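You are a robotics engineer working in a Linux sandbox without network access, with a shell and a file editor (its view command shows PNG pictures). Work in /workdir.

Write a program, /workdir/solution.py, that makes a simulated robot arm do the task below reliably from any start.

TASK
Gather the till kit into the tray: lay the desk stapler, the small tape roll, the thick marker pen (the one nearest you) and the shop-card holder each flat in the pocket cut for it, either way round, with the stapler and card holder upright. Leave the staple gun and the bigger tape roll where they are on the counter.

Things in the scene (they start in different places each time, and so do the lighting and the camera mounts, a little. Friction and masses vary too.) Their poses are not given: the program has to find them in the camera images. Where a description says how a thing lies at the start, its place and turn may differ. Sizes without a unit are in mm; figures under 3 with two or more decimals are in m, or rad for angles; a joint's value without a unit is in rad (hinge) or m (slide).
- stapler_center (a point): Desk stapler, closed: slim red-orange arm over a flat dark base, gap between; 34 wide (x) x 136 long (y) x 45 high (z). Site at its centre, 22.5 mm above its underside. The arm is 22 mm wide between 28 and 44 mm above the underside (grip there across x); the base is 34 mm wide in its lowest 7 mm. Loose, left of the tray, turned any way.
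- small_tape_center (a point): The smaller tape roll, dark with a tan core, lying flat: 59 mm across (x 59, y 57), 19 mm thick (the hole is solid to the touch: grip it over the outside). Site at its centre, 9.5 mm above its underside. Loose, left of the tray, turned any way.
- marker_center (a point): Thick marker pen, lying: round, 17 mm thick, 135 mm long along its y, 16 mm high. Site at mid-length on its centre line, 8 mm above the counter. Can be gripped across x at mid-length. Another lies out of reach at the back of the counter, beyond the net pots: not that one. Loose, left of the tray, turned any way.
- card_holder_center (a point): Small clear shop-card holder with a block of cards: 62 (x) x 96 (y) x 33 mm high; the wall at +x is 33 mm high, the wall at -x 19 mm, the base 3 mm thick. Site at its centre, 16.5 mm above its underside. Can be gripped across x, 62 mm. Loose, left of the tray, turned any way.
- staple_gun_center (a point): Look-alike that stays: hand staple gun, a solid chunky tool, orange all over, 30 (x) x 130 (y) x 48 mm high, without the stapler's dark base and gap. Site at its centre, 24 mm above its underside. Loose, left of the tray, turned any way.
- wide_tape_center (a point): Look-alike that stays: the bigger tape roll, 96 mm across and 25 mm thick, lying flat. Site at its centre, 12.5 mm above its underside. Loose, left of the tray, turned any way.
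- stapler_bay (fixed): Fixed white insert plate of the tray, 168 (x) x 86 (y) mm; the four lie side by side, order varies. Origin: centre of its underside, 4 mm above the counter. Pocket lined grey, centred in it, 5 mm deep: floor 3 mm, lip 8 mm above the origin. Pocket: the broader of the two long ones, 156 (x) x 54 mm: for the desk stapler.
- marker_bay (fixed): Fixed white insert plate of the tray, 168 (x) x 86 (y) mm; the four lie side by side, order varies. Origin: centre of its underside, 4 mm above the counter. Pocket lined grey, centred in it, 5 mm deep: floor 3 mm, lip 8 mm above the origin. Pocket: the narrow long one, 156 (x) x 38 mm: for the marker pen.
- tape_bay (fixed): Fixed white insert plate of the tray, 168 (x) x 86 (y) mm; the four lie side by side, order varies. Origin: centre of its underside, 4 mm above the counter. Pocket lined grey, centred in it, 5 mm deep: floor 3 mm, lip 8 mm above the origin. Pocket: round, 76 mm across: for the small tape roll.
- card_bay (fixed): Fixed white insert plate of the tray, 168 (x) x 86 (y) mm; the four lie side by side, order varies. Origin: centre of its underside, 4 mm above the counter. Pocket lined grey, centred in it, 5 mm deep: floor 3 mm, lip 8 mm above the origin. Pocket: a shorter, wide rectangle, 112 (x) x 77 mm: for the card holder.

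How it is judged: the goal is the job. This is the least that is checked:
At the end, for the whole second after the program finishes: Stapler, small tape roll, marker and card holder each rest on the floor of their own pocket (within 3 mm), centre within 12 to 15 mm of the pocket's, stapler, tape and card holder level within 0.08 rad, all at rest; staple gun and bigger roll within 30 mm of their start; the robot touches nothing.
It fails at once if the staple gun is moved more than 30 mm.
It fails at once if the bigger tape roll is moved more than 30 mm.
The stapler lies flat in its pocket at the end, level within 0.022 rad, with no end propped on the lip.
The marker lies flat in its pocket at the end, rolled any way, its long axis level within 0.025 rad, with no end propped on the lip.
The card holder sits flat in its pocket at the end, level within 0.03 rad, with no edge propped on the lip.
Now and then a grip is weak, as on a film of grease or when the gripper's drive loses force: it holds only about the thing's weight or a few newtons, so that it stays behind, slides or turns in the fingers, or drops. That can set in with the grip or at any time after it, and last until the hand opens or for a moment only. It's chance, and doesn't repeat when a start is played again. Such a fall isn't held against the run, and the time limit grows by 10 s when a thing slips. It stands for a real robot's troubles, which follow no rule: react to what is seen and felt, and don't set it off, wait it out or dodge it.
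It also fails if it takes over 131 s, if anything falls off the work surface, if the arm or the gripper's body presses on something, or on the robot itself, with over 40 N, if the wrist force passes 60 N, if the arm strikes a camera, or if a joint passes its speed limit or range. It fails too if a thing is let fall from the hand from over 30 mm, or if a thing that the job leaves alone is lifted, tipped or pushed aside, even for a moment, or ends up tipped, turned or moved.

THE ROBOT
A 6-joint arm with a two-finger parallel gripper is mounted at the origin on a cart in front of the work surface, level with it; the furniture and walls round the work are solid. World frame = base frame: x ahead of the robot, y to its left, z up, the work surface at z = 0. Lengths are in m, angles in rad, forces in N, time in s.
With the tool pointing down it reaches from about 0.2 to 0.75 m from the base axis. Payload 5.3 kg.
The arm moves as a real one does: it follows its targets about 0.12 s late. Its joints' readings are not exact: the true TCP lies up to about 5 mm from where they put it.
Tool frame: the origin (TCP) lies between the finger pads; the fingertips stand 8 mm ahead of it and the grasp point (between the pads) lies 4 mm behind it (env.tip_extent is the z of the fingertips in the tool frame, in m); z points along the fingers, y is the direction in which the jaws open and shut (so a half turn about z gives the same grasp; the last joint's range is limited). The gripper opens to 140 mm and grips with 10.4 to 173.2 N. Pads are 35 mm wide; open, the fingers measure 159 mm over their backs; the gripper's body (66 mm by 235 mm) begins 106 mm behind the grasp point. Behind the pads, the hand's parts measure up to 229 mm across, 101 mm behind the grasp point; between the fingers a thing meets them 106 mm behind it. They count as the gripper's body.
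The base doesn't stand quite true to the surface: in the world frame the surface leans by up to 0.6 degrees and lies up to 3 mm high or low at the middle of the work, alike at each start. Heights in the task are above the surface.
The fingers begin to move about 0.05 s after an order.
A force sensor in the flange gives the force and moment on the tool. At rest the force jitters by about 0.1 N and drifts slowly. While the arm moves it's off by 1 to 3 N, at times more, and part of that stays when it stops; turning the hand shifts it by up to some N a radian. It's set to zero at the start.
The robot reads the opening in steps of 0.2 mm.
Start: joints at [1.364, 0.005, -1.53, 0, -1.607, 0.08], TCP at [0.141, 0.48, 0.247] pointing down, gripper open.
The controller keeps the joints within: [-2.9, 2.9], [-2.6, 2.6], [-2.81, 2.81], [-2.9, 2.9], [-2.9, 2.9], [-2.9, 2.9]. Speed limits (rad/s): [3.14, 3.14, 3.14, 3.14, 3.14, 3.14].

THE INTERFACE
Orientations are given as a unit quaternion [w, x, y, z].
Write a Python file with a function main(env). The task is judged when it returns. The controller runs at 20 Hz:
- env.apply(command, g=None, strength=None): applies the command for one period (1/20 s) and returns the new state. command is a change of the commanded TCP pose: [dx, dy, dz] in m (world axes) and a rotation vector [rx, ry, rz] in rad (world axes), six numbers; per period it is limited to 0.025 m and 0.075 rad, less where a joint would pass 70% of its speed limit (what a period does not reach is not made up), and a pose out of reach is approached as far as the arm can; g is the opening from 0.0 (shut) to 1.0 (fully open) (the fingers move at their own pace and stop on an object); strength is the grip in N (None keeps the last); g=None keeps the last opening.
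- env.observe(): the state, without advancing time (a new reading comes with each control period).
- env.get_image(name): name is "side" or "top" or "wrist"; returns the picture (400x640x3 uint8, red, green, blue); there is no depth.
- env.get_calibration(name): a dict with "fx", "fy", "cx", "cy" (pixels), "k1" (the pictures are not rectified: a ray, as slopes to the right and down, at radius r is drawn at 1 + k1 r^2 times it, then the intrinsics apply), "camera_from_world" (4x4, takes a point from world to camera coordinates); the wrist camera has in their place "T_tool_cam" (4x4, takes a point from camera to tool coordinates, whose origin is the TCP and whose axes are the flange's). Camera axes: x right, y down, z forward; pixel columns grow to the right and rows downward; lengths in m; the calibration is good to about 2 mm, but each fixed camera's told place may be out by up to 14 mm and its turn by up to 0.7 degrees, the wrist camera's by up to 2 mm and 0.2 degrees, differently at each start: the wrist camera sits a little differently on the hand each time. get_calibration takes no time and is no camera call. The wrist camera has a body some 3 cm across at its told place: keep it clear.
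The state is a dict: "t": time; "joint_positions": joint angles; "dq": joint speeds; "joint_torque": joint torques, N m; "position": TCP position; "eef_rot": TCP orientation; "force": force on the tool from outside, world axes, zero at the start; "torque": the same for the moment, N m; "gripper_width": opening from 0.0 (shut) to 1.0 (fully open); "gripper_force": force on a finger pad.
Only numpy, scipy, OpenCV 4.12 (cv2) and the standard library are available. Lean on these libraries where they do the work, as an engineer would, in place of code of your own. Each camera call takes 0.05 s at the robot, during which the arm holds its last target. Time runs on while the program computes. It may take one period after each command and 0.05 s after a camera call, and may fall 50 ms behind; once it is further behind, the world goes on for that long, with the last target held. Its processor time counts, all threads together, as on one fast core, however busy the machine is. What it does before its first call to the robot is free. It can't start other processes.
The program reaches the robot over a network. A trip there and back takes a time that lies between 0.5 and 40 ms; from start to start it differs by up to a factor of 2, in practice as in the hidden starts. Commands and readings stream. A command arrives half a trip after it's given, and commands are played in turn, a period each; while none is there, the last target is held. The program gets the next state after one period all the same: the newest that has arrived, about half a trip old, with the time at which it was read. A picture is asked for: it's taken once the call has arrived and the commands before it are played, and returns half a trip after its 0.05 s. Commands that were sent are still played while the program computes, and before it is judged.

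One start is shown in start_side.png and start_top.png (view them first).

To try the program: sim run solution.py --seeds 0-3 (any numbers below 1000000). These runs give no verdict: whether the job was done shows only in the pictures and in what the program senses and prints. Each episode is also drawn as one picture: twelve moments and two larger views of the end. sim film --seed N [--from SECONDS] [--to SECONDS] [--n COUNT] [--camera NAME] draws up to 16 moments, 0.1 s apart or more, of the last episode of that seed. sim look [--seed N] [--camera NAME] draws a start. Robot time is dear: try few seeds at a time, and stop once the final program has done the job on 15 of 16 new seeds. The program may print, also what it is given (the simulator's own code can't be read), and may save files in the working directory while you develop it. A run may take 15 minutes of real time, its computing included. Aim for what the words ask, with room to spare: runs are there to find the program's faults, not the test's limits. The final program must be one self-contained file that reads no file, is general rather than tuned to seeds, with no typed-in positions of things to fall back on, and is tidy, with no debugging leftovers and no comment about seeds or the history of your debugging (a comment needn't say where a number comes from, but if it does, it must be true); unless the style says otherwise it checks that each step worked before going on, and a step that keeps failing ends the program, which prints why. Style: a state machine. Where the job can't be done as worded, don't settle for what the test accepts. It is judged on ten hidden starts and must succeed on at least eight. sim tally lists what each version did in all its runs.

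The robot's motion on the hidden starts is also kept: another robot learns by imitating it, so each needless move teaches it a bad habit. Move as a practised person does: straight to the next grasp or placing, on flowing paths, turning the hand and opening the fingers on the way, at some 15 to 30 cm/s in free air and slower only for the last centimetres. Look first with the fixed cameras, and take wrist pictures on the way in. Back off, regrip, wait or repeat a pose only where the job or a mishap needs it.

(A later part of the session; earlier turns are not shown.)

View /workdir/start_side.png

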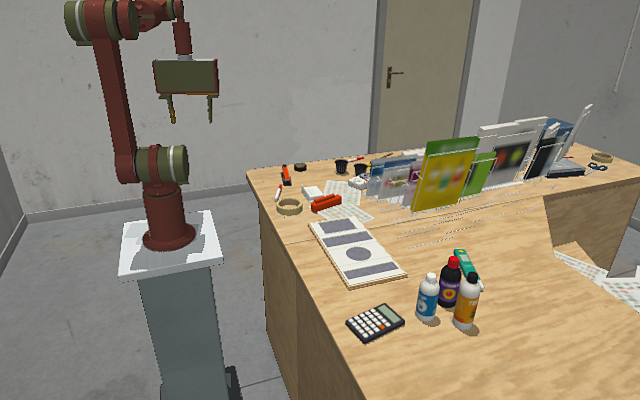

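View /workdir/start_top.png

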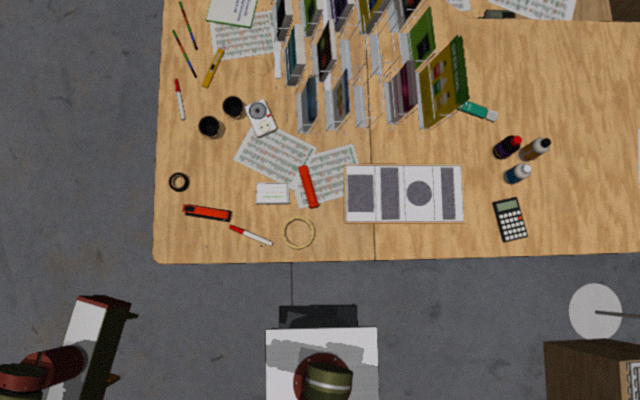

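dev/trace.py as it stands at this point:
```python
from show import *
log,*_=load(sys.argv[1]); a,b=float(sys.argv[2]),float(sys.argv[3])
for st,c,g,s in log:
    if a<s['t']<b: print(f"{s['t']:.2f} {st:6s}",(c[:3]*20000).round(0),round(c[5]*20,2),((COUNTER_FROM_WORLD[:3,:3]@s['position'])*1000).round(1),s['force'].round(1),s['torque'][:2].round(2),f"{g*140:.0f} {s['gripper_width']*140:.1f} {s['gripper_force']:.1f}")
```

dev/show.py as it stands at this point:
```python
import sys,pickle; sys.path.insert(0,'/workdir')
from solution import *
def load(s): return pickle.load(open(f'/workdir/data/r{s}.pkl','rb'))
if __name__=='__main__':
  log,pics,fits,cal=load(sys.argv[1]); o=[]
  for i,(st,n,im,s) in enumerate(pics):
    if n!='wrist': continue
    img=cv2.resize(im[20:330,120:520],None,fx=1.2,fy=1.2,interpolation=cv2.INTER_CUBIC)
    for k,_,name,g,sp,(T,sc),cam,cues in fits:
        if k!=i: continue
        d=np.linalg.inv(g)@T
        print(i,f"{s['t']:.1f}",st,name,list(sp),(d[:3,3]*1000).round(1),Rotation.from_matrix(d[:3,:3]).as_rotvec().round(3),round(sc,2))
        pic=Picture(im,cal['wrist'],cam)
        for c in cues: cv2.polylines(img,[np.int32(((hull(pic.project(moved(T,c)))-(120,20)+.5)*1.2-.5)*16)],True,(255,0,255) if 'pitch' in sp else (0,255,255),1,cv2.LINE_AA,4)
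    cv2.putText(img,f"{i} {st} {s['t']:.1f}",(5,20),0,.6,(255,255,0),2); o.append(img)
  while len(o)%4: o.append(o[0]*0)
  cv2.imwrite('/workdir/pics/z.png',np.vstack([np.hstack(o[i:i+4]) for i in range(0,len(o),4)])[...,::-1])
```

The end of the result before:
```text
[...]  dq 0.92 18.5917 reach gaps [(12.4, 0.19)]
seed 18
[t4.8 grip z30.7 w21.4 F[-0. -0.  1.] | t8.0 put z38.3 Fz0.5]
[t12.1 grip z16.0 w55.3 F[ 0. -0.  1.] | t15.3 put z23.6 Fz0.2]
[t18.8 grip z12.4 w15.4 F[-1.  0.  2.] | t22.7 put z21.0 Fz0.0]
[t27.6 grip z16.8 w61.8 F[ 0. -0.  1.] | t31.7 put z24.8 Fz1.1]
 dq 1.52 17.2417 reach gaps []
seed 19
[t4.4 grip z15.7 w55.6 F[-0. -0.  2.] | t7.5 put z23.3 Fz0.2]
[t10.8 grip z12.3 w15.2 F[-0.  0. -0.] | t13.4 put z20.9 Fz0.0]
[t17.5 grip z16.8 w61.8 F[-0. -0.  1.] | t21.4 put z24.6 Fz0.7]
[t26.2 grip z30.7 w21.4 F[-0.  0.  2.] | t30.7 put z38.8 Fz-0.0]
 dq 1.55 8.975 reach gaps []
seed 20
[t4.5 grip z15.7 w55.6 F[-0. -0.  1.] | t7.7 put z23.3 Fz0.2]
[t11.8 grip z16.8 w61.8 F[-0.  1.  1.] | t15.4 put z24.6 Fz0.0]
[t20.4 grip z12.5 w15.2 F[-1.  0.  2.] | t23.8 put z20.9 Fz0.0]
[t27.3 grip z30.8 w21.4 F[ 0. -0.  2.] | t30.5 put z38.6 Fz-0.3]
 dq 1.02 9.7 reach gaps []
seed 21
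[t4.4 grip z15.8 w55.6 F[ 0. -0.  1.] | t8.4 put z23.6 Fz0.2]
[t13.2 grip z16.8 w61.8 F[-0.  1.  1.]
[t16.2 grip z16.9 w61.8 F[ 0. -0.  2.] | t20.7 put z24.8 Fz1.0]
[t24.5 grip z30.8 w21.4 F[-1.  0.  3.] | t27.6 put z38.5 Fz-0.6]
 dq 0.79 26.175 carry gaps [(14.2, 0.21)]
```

```bash
cd /workdir/dev; grep -A6 "seed 14:" /tmp/out.txt; python3 trace.py 21 29.2 31; python3 trace.py 14 3.7 7.2| cut -c1-130;  python3 show.py 14 | head -8; cp ../pics/z.png ../pics/z14.png; python3 show.py 21; sim film --seed 21 --from 29.3 --to 30.3 --n 6 --camera wrist
```

View /workdir/pics/z.png

View /workdir/pics/z14.png

```text
seed 14: ran (27.93 s, 0.89 s of it while the program computed)
  peaks (forces smoothed over 0.04 s; joint_speed as a share of its limit): {'wrist_N': 20.01, 'joint_speed': 0.48}
  printed:
    ID 381d23
      7.7 s: the card holder is in its pocket, 5 mm clear of the lip
     13.6 s: the marker is in its pocket, 10 mm clear of the lip
     19.8 s: the small tape roll is in its pocket, 8 mm clear of the lip
29.21 reach  [ 32. 278.   3.] 0.26 [566.1 -80.2 128.9] [-0.  -1.7 -0.2] [-0.   -0.03] 24 24.0 0.0
29.26 reach  [ 32. 278.   3.] 0.26 [567.9 -66.3 128.9] [ 0.2 -2.3  0.6] [-0.01 -0.02] 24 24.0 0.0
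29.31 reach  [ 32. 278.   3.] 0.26 [569.5 -52.4 128.8] [ 0.1 -2.3  0.7] [ 0.   -0.05] 24 24.0 0.0
29.36 reach  [ 32. 278.   3.] 0.26 [570.6 -38.4 128.7] [ 0. -2.  0.] [-0.   -0.03] 24 24.0 0.0
29.41 reach  [ 31. 271.   3.] 0.26 [571.4 -24.5 128.6] [ 0.7 -2.3  0.1] [ 0.01 -0.06] 24 24.0 0.0
29.46 reach  [ 29. 249.   2.] 0.24 [571.9 -10.7 128.5] [-0.8 -1.5 -1.4] [0.03 0.11] 24 24.0 0.0
29.51 reach  [ 25. 214.  -7.] 0.2 [573.4   3.  129.2] [-0.3 -0.9  0.1] [0.06 0.05] 24 24.0 0.0
29.56 reach  [ 20. 172. -34.] 0.16 [575.1  16.2 129.8] [-0.2 -1.7  0.7] [ 0.12 -0.01] 24 24.0 0.0
29.61 reach  [ 15. 127. -69.] 0.12 [576.7  28.4 130.1] [ 0.5 -0.6  1.4] [ 0.16 -0.03] 24 24.0 0.0
29.66 reach  [  10.   82. -101.] 0.08 [577.6  39.  129.6] [1.6 0.  0.8] [ 0.21 -0.08] 24 24.0 0.0
29.71 reach  [   5.   44. -118.] 0.04 [578.1  47.6 127.8] [-0.4 -1.   1.2] [0.2  0.09] 24 24.0 0.0
29.86 reach  [   1.   15. -120.] 0.02 [584.7  62.1 117.8] [ 0.8  0.1 -0.4] [ 0.15 -0.09] 24 24.0 0.0
29.91 reach  [  -8.    1. -126.] 0.04 [585.   63.2 115.2] [ 0.  -1.2  1.5] [0.02 0.04] 24 24.0 0.0
29.96 reach  [ -17.   -2. -158.] 0.07 [585.1  63.9 111.6] [ 0.9 -1.   1.8] [ 0.02 -0.01] 24 24.0 0.0
30.01 reach  [ -24.   -3. -204.] 0.1 [584.9  64.3 106. ] [ 0.5 -0.9  1.9] [ 0.03 -0.01] 24 24.0 0.0
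30.06 reach  [ -24.   -2. -235.] 0.1 [584.2  64.3  98.8] [ 0.1 -1.6  2.2] [ 0.02 -0.02] 24 24.0 0.0
30.11 reach  [ -17.   -1. -240.] 0.07 [583.1  64.2  89.9] [-0.3 -2.8  1.1] [-0. -0.] 24 24.0 0.0
30.16 reach  [  -8.    1. -218.] 0.03 [581.8  64.   79.7] [ 0.5 -1.4  0.9] [-0.    0.02] 24 24.0 0.0
30.21 reach  [  -1.    2. -185.] 0.01 [580.6  63.7  68.5] [ 0.5 -1.4 -0. ] [-0.    0.05] 24 24.0 0.0
30.26 reach  [   0.    1. -148.] 0.0 [579.6  63.5  57.1] [-0.1 -1.7 -0.9] [0.   0.04] 24 24.0 0.0
3.74 grip   [0. 0. 0.] 0.0 [413.6 297.3  16.7] [-0.2  0.2 -0.1] [-0.04  0.  ] 0 75.8 0.0
3.79 grip   [0. 0. 0.] 0.0 [413.6 297.3  16.7] [ 0.2 -0.3 -0. ] [-0.14 -0.09] 0 63.0 0.0
3.84 grip   [0. 0. 0.] 0.0 [413.6 297.3  16.7] [-0.2  0.2  0.2] [-0.15 -0.1 ] 0 61.8 22.0
3.89 carry  [-0. -0.  8.] 0.0 [413.6 297.3  16.7] [-0.2  0.5  0.4] [-0.08 -0.04] 0 61.8 22.0
3.94 carry  [-0. -0. 49.] 0.0 [413.6 297.3  16.7] [-0.2  0.6  0.5] [-0.08 -0.05] 0 61.8 22.0
3.99 carry  [ -0.  -1. 106.] 0.0 [413.6 297.3  16.7] [-0.5  0.4  0.7] [-0.08 -0.05] 0 61.8 22.0
4.04 carry  [ -0.  -2. 155.] -0.0 [413.6 297.3  16.7] [-0.2  0.4  0.6] [-0.08 -0.04] 0 61.8 22.0
4.09 carry  [  1.  -6. 171.] -0.0 [413.  296.8  16.9] [ 0.5  1.7 -4.1] [ 0.1  -0.12] 0 61.8 22.0
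4.14 carry  [  6. -24. 142.] -0.03 [410.9 295.   19.8] [-1.8 -0.2 -5.1] [-0.09  0.13] 0 61.8 22.0
4.19 carry  [ 14. -56.  87.] -0.06 [410.2 294.2  26.3] [-1.5 -0.4 -3.2] [-0.06  0.08] 0 61.8 16.5
4.24 carry  [ 25. -96.  32.] -0.11 [411.  294.   34.4] [-1.6  1.3  0.2] [0.06 0.04] 0 61.8 6.5
4.29 carry  [  37. -140.    1.] -0.16 [412.5 293.2  42. ] [-0.3  1.7  0.5] [ 0.15 -0.01] 0 61.3 22.0
4.34 carry  [  48. -184.   -2.] -0.21 [414.2 290.7  47.4] [-0.1  2.7  0.1] [0.2 0. ] 0 61.3 22.0
4.39 carry  [  59. -223.   -2.] -0.25 [416.5 286.3  51. ] [-2.1  2.3 -1.9] [0.08 0.17] 0 61.3 22.0
4.44 carry  [  67. -252.   -2.] -0.28 [420.6 280.7  54.3] [0.4 4.  0.3] [ 0.27 -0.04] 0 61.3 22.0
4.49 carry  [  71. -268.   -3.] -0.3 [424.3 272.2  56. ] [-0.6  3.2  1. ] [ 0.19 -0.01] 0 61.3 22.0
4.54 carry  [  72. -271.   -3.] -0.3 [427.6 261.2  56.6] [-0.9  2.2 -0.6] [0.11 0.02] 0 61.3 22.0
4.59 carry  [  72. -271.   -3.] -0.3 [431.  248.8  56.8] [-0.4  2.  -0.6] [0.04 0.03] 0 61.3 22.0
4.64 carry  [  72. -271.   -3.] -0.3 [434.4 235.5  56.9] [-0.4  1.5 -1.7] [-0.01  0.02] 0 61.3 22.0
4.69 carry  [  72. -271.   -3.] -0.3 [438.  222.   56.9] [-0.8  0.6 -1.7] [-0.04  0.02] 0 61.3 22.0
4.74 carry  [  72. -271.   -3.] -0.3 [441.6 208.2  56.9] [-0.4  1.2 -0.5] [-0.04  0.01] 0 61.3 22.0
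4.79 carry  [  72. -271.   -3.] -0.3 [445.2 194.5  56.9] [-0.9  1.7 -0.8] [-0.04  0.  ] 0 61.3 22.0
4.84 carry  [  72. -271.   -3.] -0.3 [448.9 180.7  57. ] [-0.8  1.2 -1.4] [-0.05  0.  ] 0 61.3 22.0
4.89 carry  [  72. -271.   -3.] -0.3 [452.5 167.   57. ] [-1.1  1.7 -0.6] [-0.05  0.01] 0 61.3 22.0
4.94 carry  [  72. -271.   -3.] -0.3 [456.1 153.3  57. ] [-0.6  1.1 -1.5] [-0.06  0.01] 0 61.3 22.0
4.99 carry  [  72. -271.   -3.] -0.3 [459.7 139.5  57. ] [-0.9  0.6 -1.5] [-0.04  0.01] 0 61.3 22.0
5.04 carry  [  72. -271.   -3.] -0.3 [463.3 125.8  57.1] [-0.2  1.  -1.8] [-0.04  0.01] 0 61.3 22.0
5.09 carry  [  72. -271.   -3.] -0.3 [466.9 112.1  57.2] [ 0.8  1.2 -1.3] [-0.03 -0.07] 0 61.3 22.0
5.14 carry  [  72. -271.   -3.] -0.3 [469.9  98.2  57.3] [ 1.3  0.8 -1. ] [-0.04 -0.06] 0 61.3 22.0
5.19 carry  [  72. -271.   -3.] -0.3 [472.6  84.3  57.5] [ 0.3  0.2 -0.4] [-0.03 -0.05] 0 61.3 22.0
5.24 carry  [  72. -271.   -3.] -0.3 [475.1  70.4  57.3] [-0.5 -0.2 -1.1] [-0.06  0.06] 0 61.3 22.0
5.29 carry  [  72. -271.   -3.] -0.3 [478.1  56.8  57.3] [-0.7  0.5 -1.5] [-0.07  0.05] 0 61.3 22.0
5.34 carry  [  72. -271.   -3.] -0.3 [481.6  43.5  57.4] [-0.5  0.6 -1.6] [-0.03  0.03] 0 61.3 22.0
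5.39 carry  [  72. -271.   -3.] -0.3 [485.2  30.   57.5] [-0.4  0.5 -1. ] [-0.04  0.02] 0 61.3 22.0
5.44 carry  [  72. -271.   -3.] -0.3 [488.9  16.5  57.7] [-1.6 -0.7 -1.1] [-0.04  0.02] 0 61.3 22.0
5.49 carry  [  72. -271.   -3.] -0.3 [492.6   2.9  57.8] [-1.2  1.2 -1.3] [-0.04  0.02] 0 61.3 22.0
5.54 carry  [  72. -271.   -3.] -0.3 [496.4 -10.6  57.8] [-0.   0.6 -1.3] [-0.05  0.01] 0 61.3 22.0
5.59 carry  [  72. -271.   -3.] -0.3 [499.7 -24.2  57.9] [ 0.2  0.7 -1.4] [-0.05  0.04] 0 61.3 22.0
5.64 carry  [  72. -271.   -3.] -0.3 [503.1 -37.8  58. ] [-0.1  0.8 -1.5] [-0.04  0.03] 0 61.3 22.0
5.69 carry  [  72. -271.   -3.] -0.3 [506.7 -51.3  58. ] [-0.3  0.3 -1. ] [-0.04  0.02] 0 61.3 22.0
5.74 carry  [  72. -271.   -3.] -0.3 [510.2 -64.9  58.1] [-0.6  1.3 -1. ] [-0.05  0.02] 0 61.3 22.0
5.79 carry  [  71. -268.   -3.] -0.3 [513.8 -78.5  58.2] [-1.4  1.  -1. ] [-0.04  0.01] 0 61.3 22.0
5.84 carry  [  66. -251.   -2.] -0.28 [517.3 -92.   58.2] [-0.6  0.5 -0.9] [-0.05  0.01] 0 61.3 22.0
5.89 carry  [  58. -221.   -2.] -0.25 [ 520.8 -105.5   58.3] [-0.2  1.2 -1.9] [-0.08 -0.01] 0 61.3 22.0
5.94 carry  [  48. -181.   -2.] -0.2 [ 524.2 -118.5   58.4] [-1.3  0.2 -0.9] [-0.13 -0.02] 0 61.3 22.0
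5.99 carry  [  36. -137.   -1.] -0.15 [ 527.4 -130.7   58.4] [-0.7 -0.5 -0.9] [-0.19 -0.04] 0 61.3 22.0
6.04 carry  [ 25. -93.  -1.] -0.1 [ 530.1 -141.3   58.4] [ 0.1 -1.4 -1.1] [-0.23 -0.05] 0 61.3 22.0
6.09 carry  [ 14. -53.  -0.] -0.06 [ 532.3 -150.1   58.4] [-0.1 -0.6 -0.8] [-0.27 -0.05] 0 61.3 22.0
6.14 carry  [  6. -22.  -0.] -0.02 [ 533.9 -156.8   58.1] [ 0.  -1.2 -1.6] [-0.27 -0.06] 0 61.3 22.0
6.19 carry  [ 1. -4. -0.] -0.0 [ 534.9 -161.4   57.6] [ 1.  -0.1 -1.3] [-0.27 -0.04] 0 61.3 22.0
6.33 carry  [ 0. -0. -0.] -0.0 [ 535.7 -165.3   55.9] [-0.7  0.2 -0.8] [-0.1  -0.01] 0 61.3 22.0
6.38 place  [-2. -1. -0.] -0.0 [ 535.7 -165.1   55.4] [-0.6  0.7 -1.2] [-0.04 -0.01] 0 61.3 22.0
6.42 place  [-12.  -8.  -6.] -0.02 [ 535.7 -164.9   55. ] [-0.5  0.8 -1. ] [-0.04 -0.01] 0 61.3 22.0
6.47 place  [-26. -17. -35.] -0.05 [ 535.6 -164.9   54.7] [-0.5  0.9 -1.2] [-0.04  0.02] 0 61.3 22.0
6.53 place  [-36. -23. -75.] -0.07 [ 535.6 -165.    54.7] [-0.2  1.3 -0.9] [-0.  0.] 0 61.3 22.0
6.58 place  [ -36.  -22. -104.] -0.07 [ 535.4 -165.6   54.7] [-0.1  1.3 -1. ] [ 0.01 -0.02] 0 61.3 22.0
6.62 place  [ -26.  -16. -104.] -0.05 [ 534.1 -166.4   53.7] [0.1 1.7 1.3] [-0.01  0.01] 0 61.3 22.0
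6.67 place  [-12.  -7. -77.] -0.02 [ 532.7 -167.5   50.3] [0.  1.4 1.1] [-0.07 -0.01] 0 61.3 22.0
6.72 place  [ -2.  -1. -44.] -0.0 [ 531.3 -168.6   45.5] [-0.4  0.7 -0.8] [-0.08 -0.  ] 0 61.3 22.0
6.78 place  [  0.   0. -22.] 0.0 [ 529.9 -169.3   40.4] [-0.5  0.4 -1.8] [-0.07  0.03] 0 61.3 22.0
6.83 place  [  0.   0. -21.] 0.0 [ 528.8 -169.7   36.3] [-0.9  0.1 -3. ] [-0.07  0.03] 0 61.3 22.0
6.88 place  [  0.   0. -22.] 0.0 [ 528.2 -169.9   33.5] [-0.9  0.6 -1.8] [-0.06  0.02] 0 61.3 22.0
6.92 place  [  0.   0. -22.] 0.0 [ 528.  -169.9   31.8] [-4.4  4.  16.1] [0.52 0.59] 0 61.3 22.0
6.97 place  [-0. -1. 95.] 0.0 [ 528.3 -170.1   31.6] [-5.8  2.4 20.7] [0.03 1.03] 76 61.6 22.0
7.03 place  [0. 0. 0.] 0.0 [ 528.9 -170.2   31.4] [-0.3  1.2  0.1] [-0.    0.01] 76 62.5 0.0
7.08 place  [0. 0. 0.] 0.0 [ 528.8 -170.2   31.2] [1.  0.6 0.2] [-0.05 -0.18] 76 70.5 0.0
7.12 check  [-0. -0.  4.] 0.0 [ 528.8 -170.2   31.2] [-0.8  0.8 -0.2] [-0.03  0.03] 76 74.3 0.0
7.17 check  [-0. -0. 24.] 0.0 [ 528.8 -170.2   31.2] [-0.4  0.6 -0.4] [-0.02  0.  ] 76 75.5 0.0
1 2.6 reach card holder ['x', 'y', 'yaw'] [ -1.5 -14.3   0. ] [ 0.     0.    -0.012] 0.59
1 2.6 reach card holder ['x', 'y', 'yaw'] [ 1.4 13.5  0. ] [ 0.     0.    -0.018] 0.49
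2 6.3 carry card holder ['x', 'y'] [ 0.4 -1.2  0. ] [-0. -0. -0.] 0.47
2 6.3 carry card holder ['x', 'z', 'pitch'] [-10.3   0.    1. ] [-0.     0.498 -0.   ] 0.51
2 6.3 carry tray ['x', 'y', 'yaw'] [-7.3 -5.   0. ] [ 0.     0.    -0.015] 0.54
3 7.7 check tray ['x', 'y', 'yaw'] [-0.   1.7  0. ] [ 0.  0. -0.] 0.6
3 7.7 check card holder ['x', 'y', 'yaw'] [0.2 0.5 0. ] [0.    0.    0.015] 0.51
4 9.3 reach marker ['x', 'y', 'yaw'] [0.3 6.2 0. ] [ 0.     0.    -0.026] 0.64
1 3.2 reach small tape roll ['x', 'y', 'yaw'] [-11.9 -15.    0. ] [0. 0. 0.] 0.92
2 7.1 carry small tape roll ['x', 'y'] [1.  0.2 0. ] [ 0. -0. -0.] 0.87
2 7.1 carry small tape roll ['x', 'z', 'pitch'] [1.  0.  0.5] [-0.    -0.035  0.   ] 0.89
2 7.1 carry tray ['x', 'y', 'yaw'] [-1.3  4.   0. ] [ 0.     0.    -0.001] 0.54
3 9.0 check tray ['x', 'y', 'yaw'] [ 0.5 -1.9  0. ] [0. 0. 0.] 0.58
3 9.0 check small tape roll ['x', 'y', 'yaw'] [0.2 0.  0. ] [ 0.  0. -0.] 0.86
4 11.9 reach card holder ['x', 'y', 'yaw'] [-3.8  4.1  0. ] [ 0.     0.    -0.006] 0.57
4 11.9 reach card holder ['x', 'y', 'yaw'] [ 3.8 -6.1  0. ] [0.    0.    0.006] 0.49
5 14.3 search card holder ['x', 'y', 'yaw'] [10.2 -3.3  0. ] [ 0.     0.    -0.031] 0.58
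5 14.3 search card holder ['x', 'y', 'yaw'] [-10.2   0.6   0. ] [ 0.     0.    -0.049] 0.46
5 14.3 search card holder ['x', 'y', 'yaw'] [11.1 -3.7  0. ] [0.    0.    0.095] 0.36
5 14.3 search card holder ['x', 'y', 'yaw'] [-10.4   1.3   0. ] [0.    0.    0.143] 0.36
5 14.3 search card holder ['x', 'y', 'yaw'] [0. 0. 0.] [ 0.  0. -0.] 0.58
6 14.9 reach card holder ['x', 'y', 'yaw'] [-0.3  1.8  0. ] [ 0.     0.    -0.018] 0.61
7 19.3 carry card holder ['x', 'y'] [ 0.  -0.2 -0. ] [-0.  0.  0.] 0.58
7 19.3 carry card holder ['x', 'z', 'pitch'] [-0.8  0.   2. ] [-0.     0.032 -0.   ] 0.58
8 21.3 check tray ['x', 'y', 'yaw'] [-0.5  0.2  0. ] [0.    0.    0.001] 0.58
8 21.3 check card holder ['x', 'y', 'yaw'] [ 1.  -0.2  0. ] [ 0.     0.    -0.005] 0.58
9 23.4 reach stapler ['x', 'y', 'yaw'] [ 0.9 -0.3  0. ] [ 0.     0.    -0.013] 0.91
10 26.3 carry stapler ['x', 'y'] [0.9 0.  0. ] [ 0.  0. -0.] 0.86
10 26.3 carry stapler ['x', 'z', 'pitch'] [1.5 0.  0.5] [-0.    -0.024 -0.   ] 0.86
11 28.2 check tray ['x', 'y', 'yaw'] [ 0.5 -0.7  0. ] [ 0.     0.    -0.004] 0.53
11 28.2 check stapler ['x', 'y', 'yaw'] [0.7 0.5 0. ] [ 0.     0.    -0.014] 0.81
12 29.8 reach marker ['x', 'y', 'yaw'] [-5.2 -0.3  0. ] [0.    0.    0.022] 0.45
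picture: /workdir/dev/pics/part_0_21.png
```

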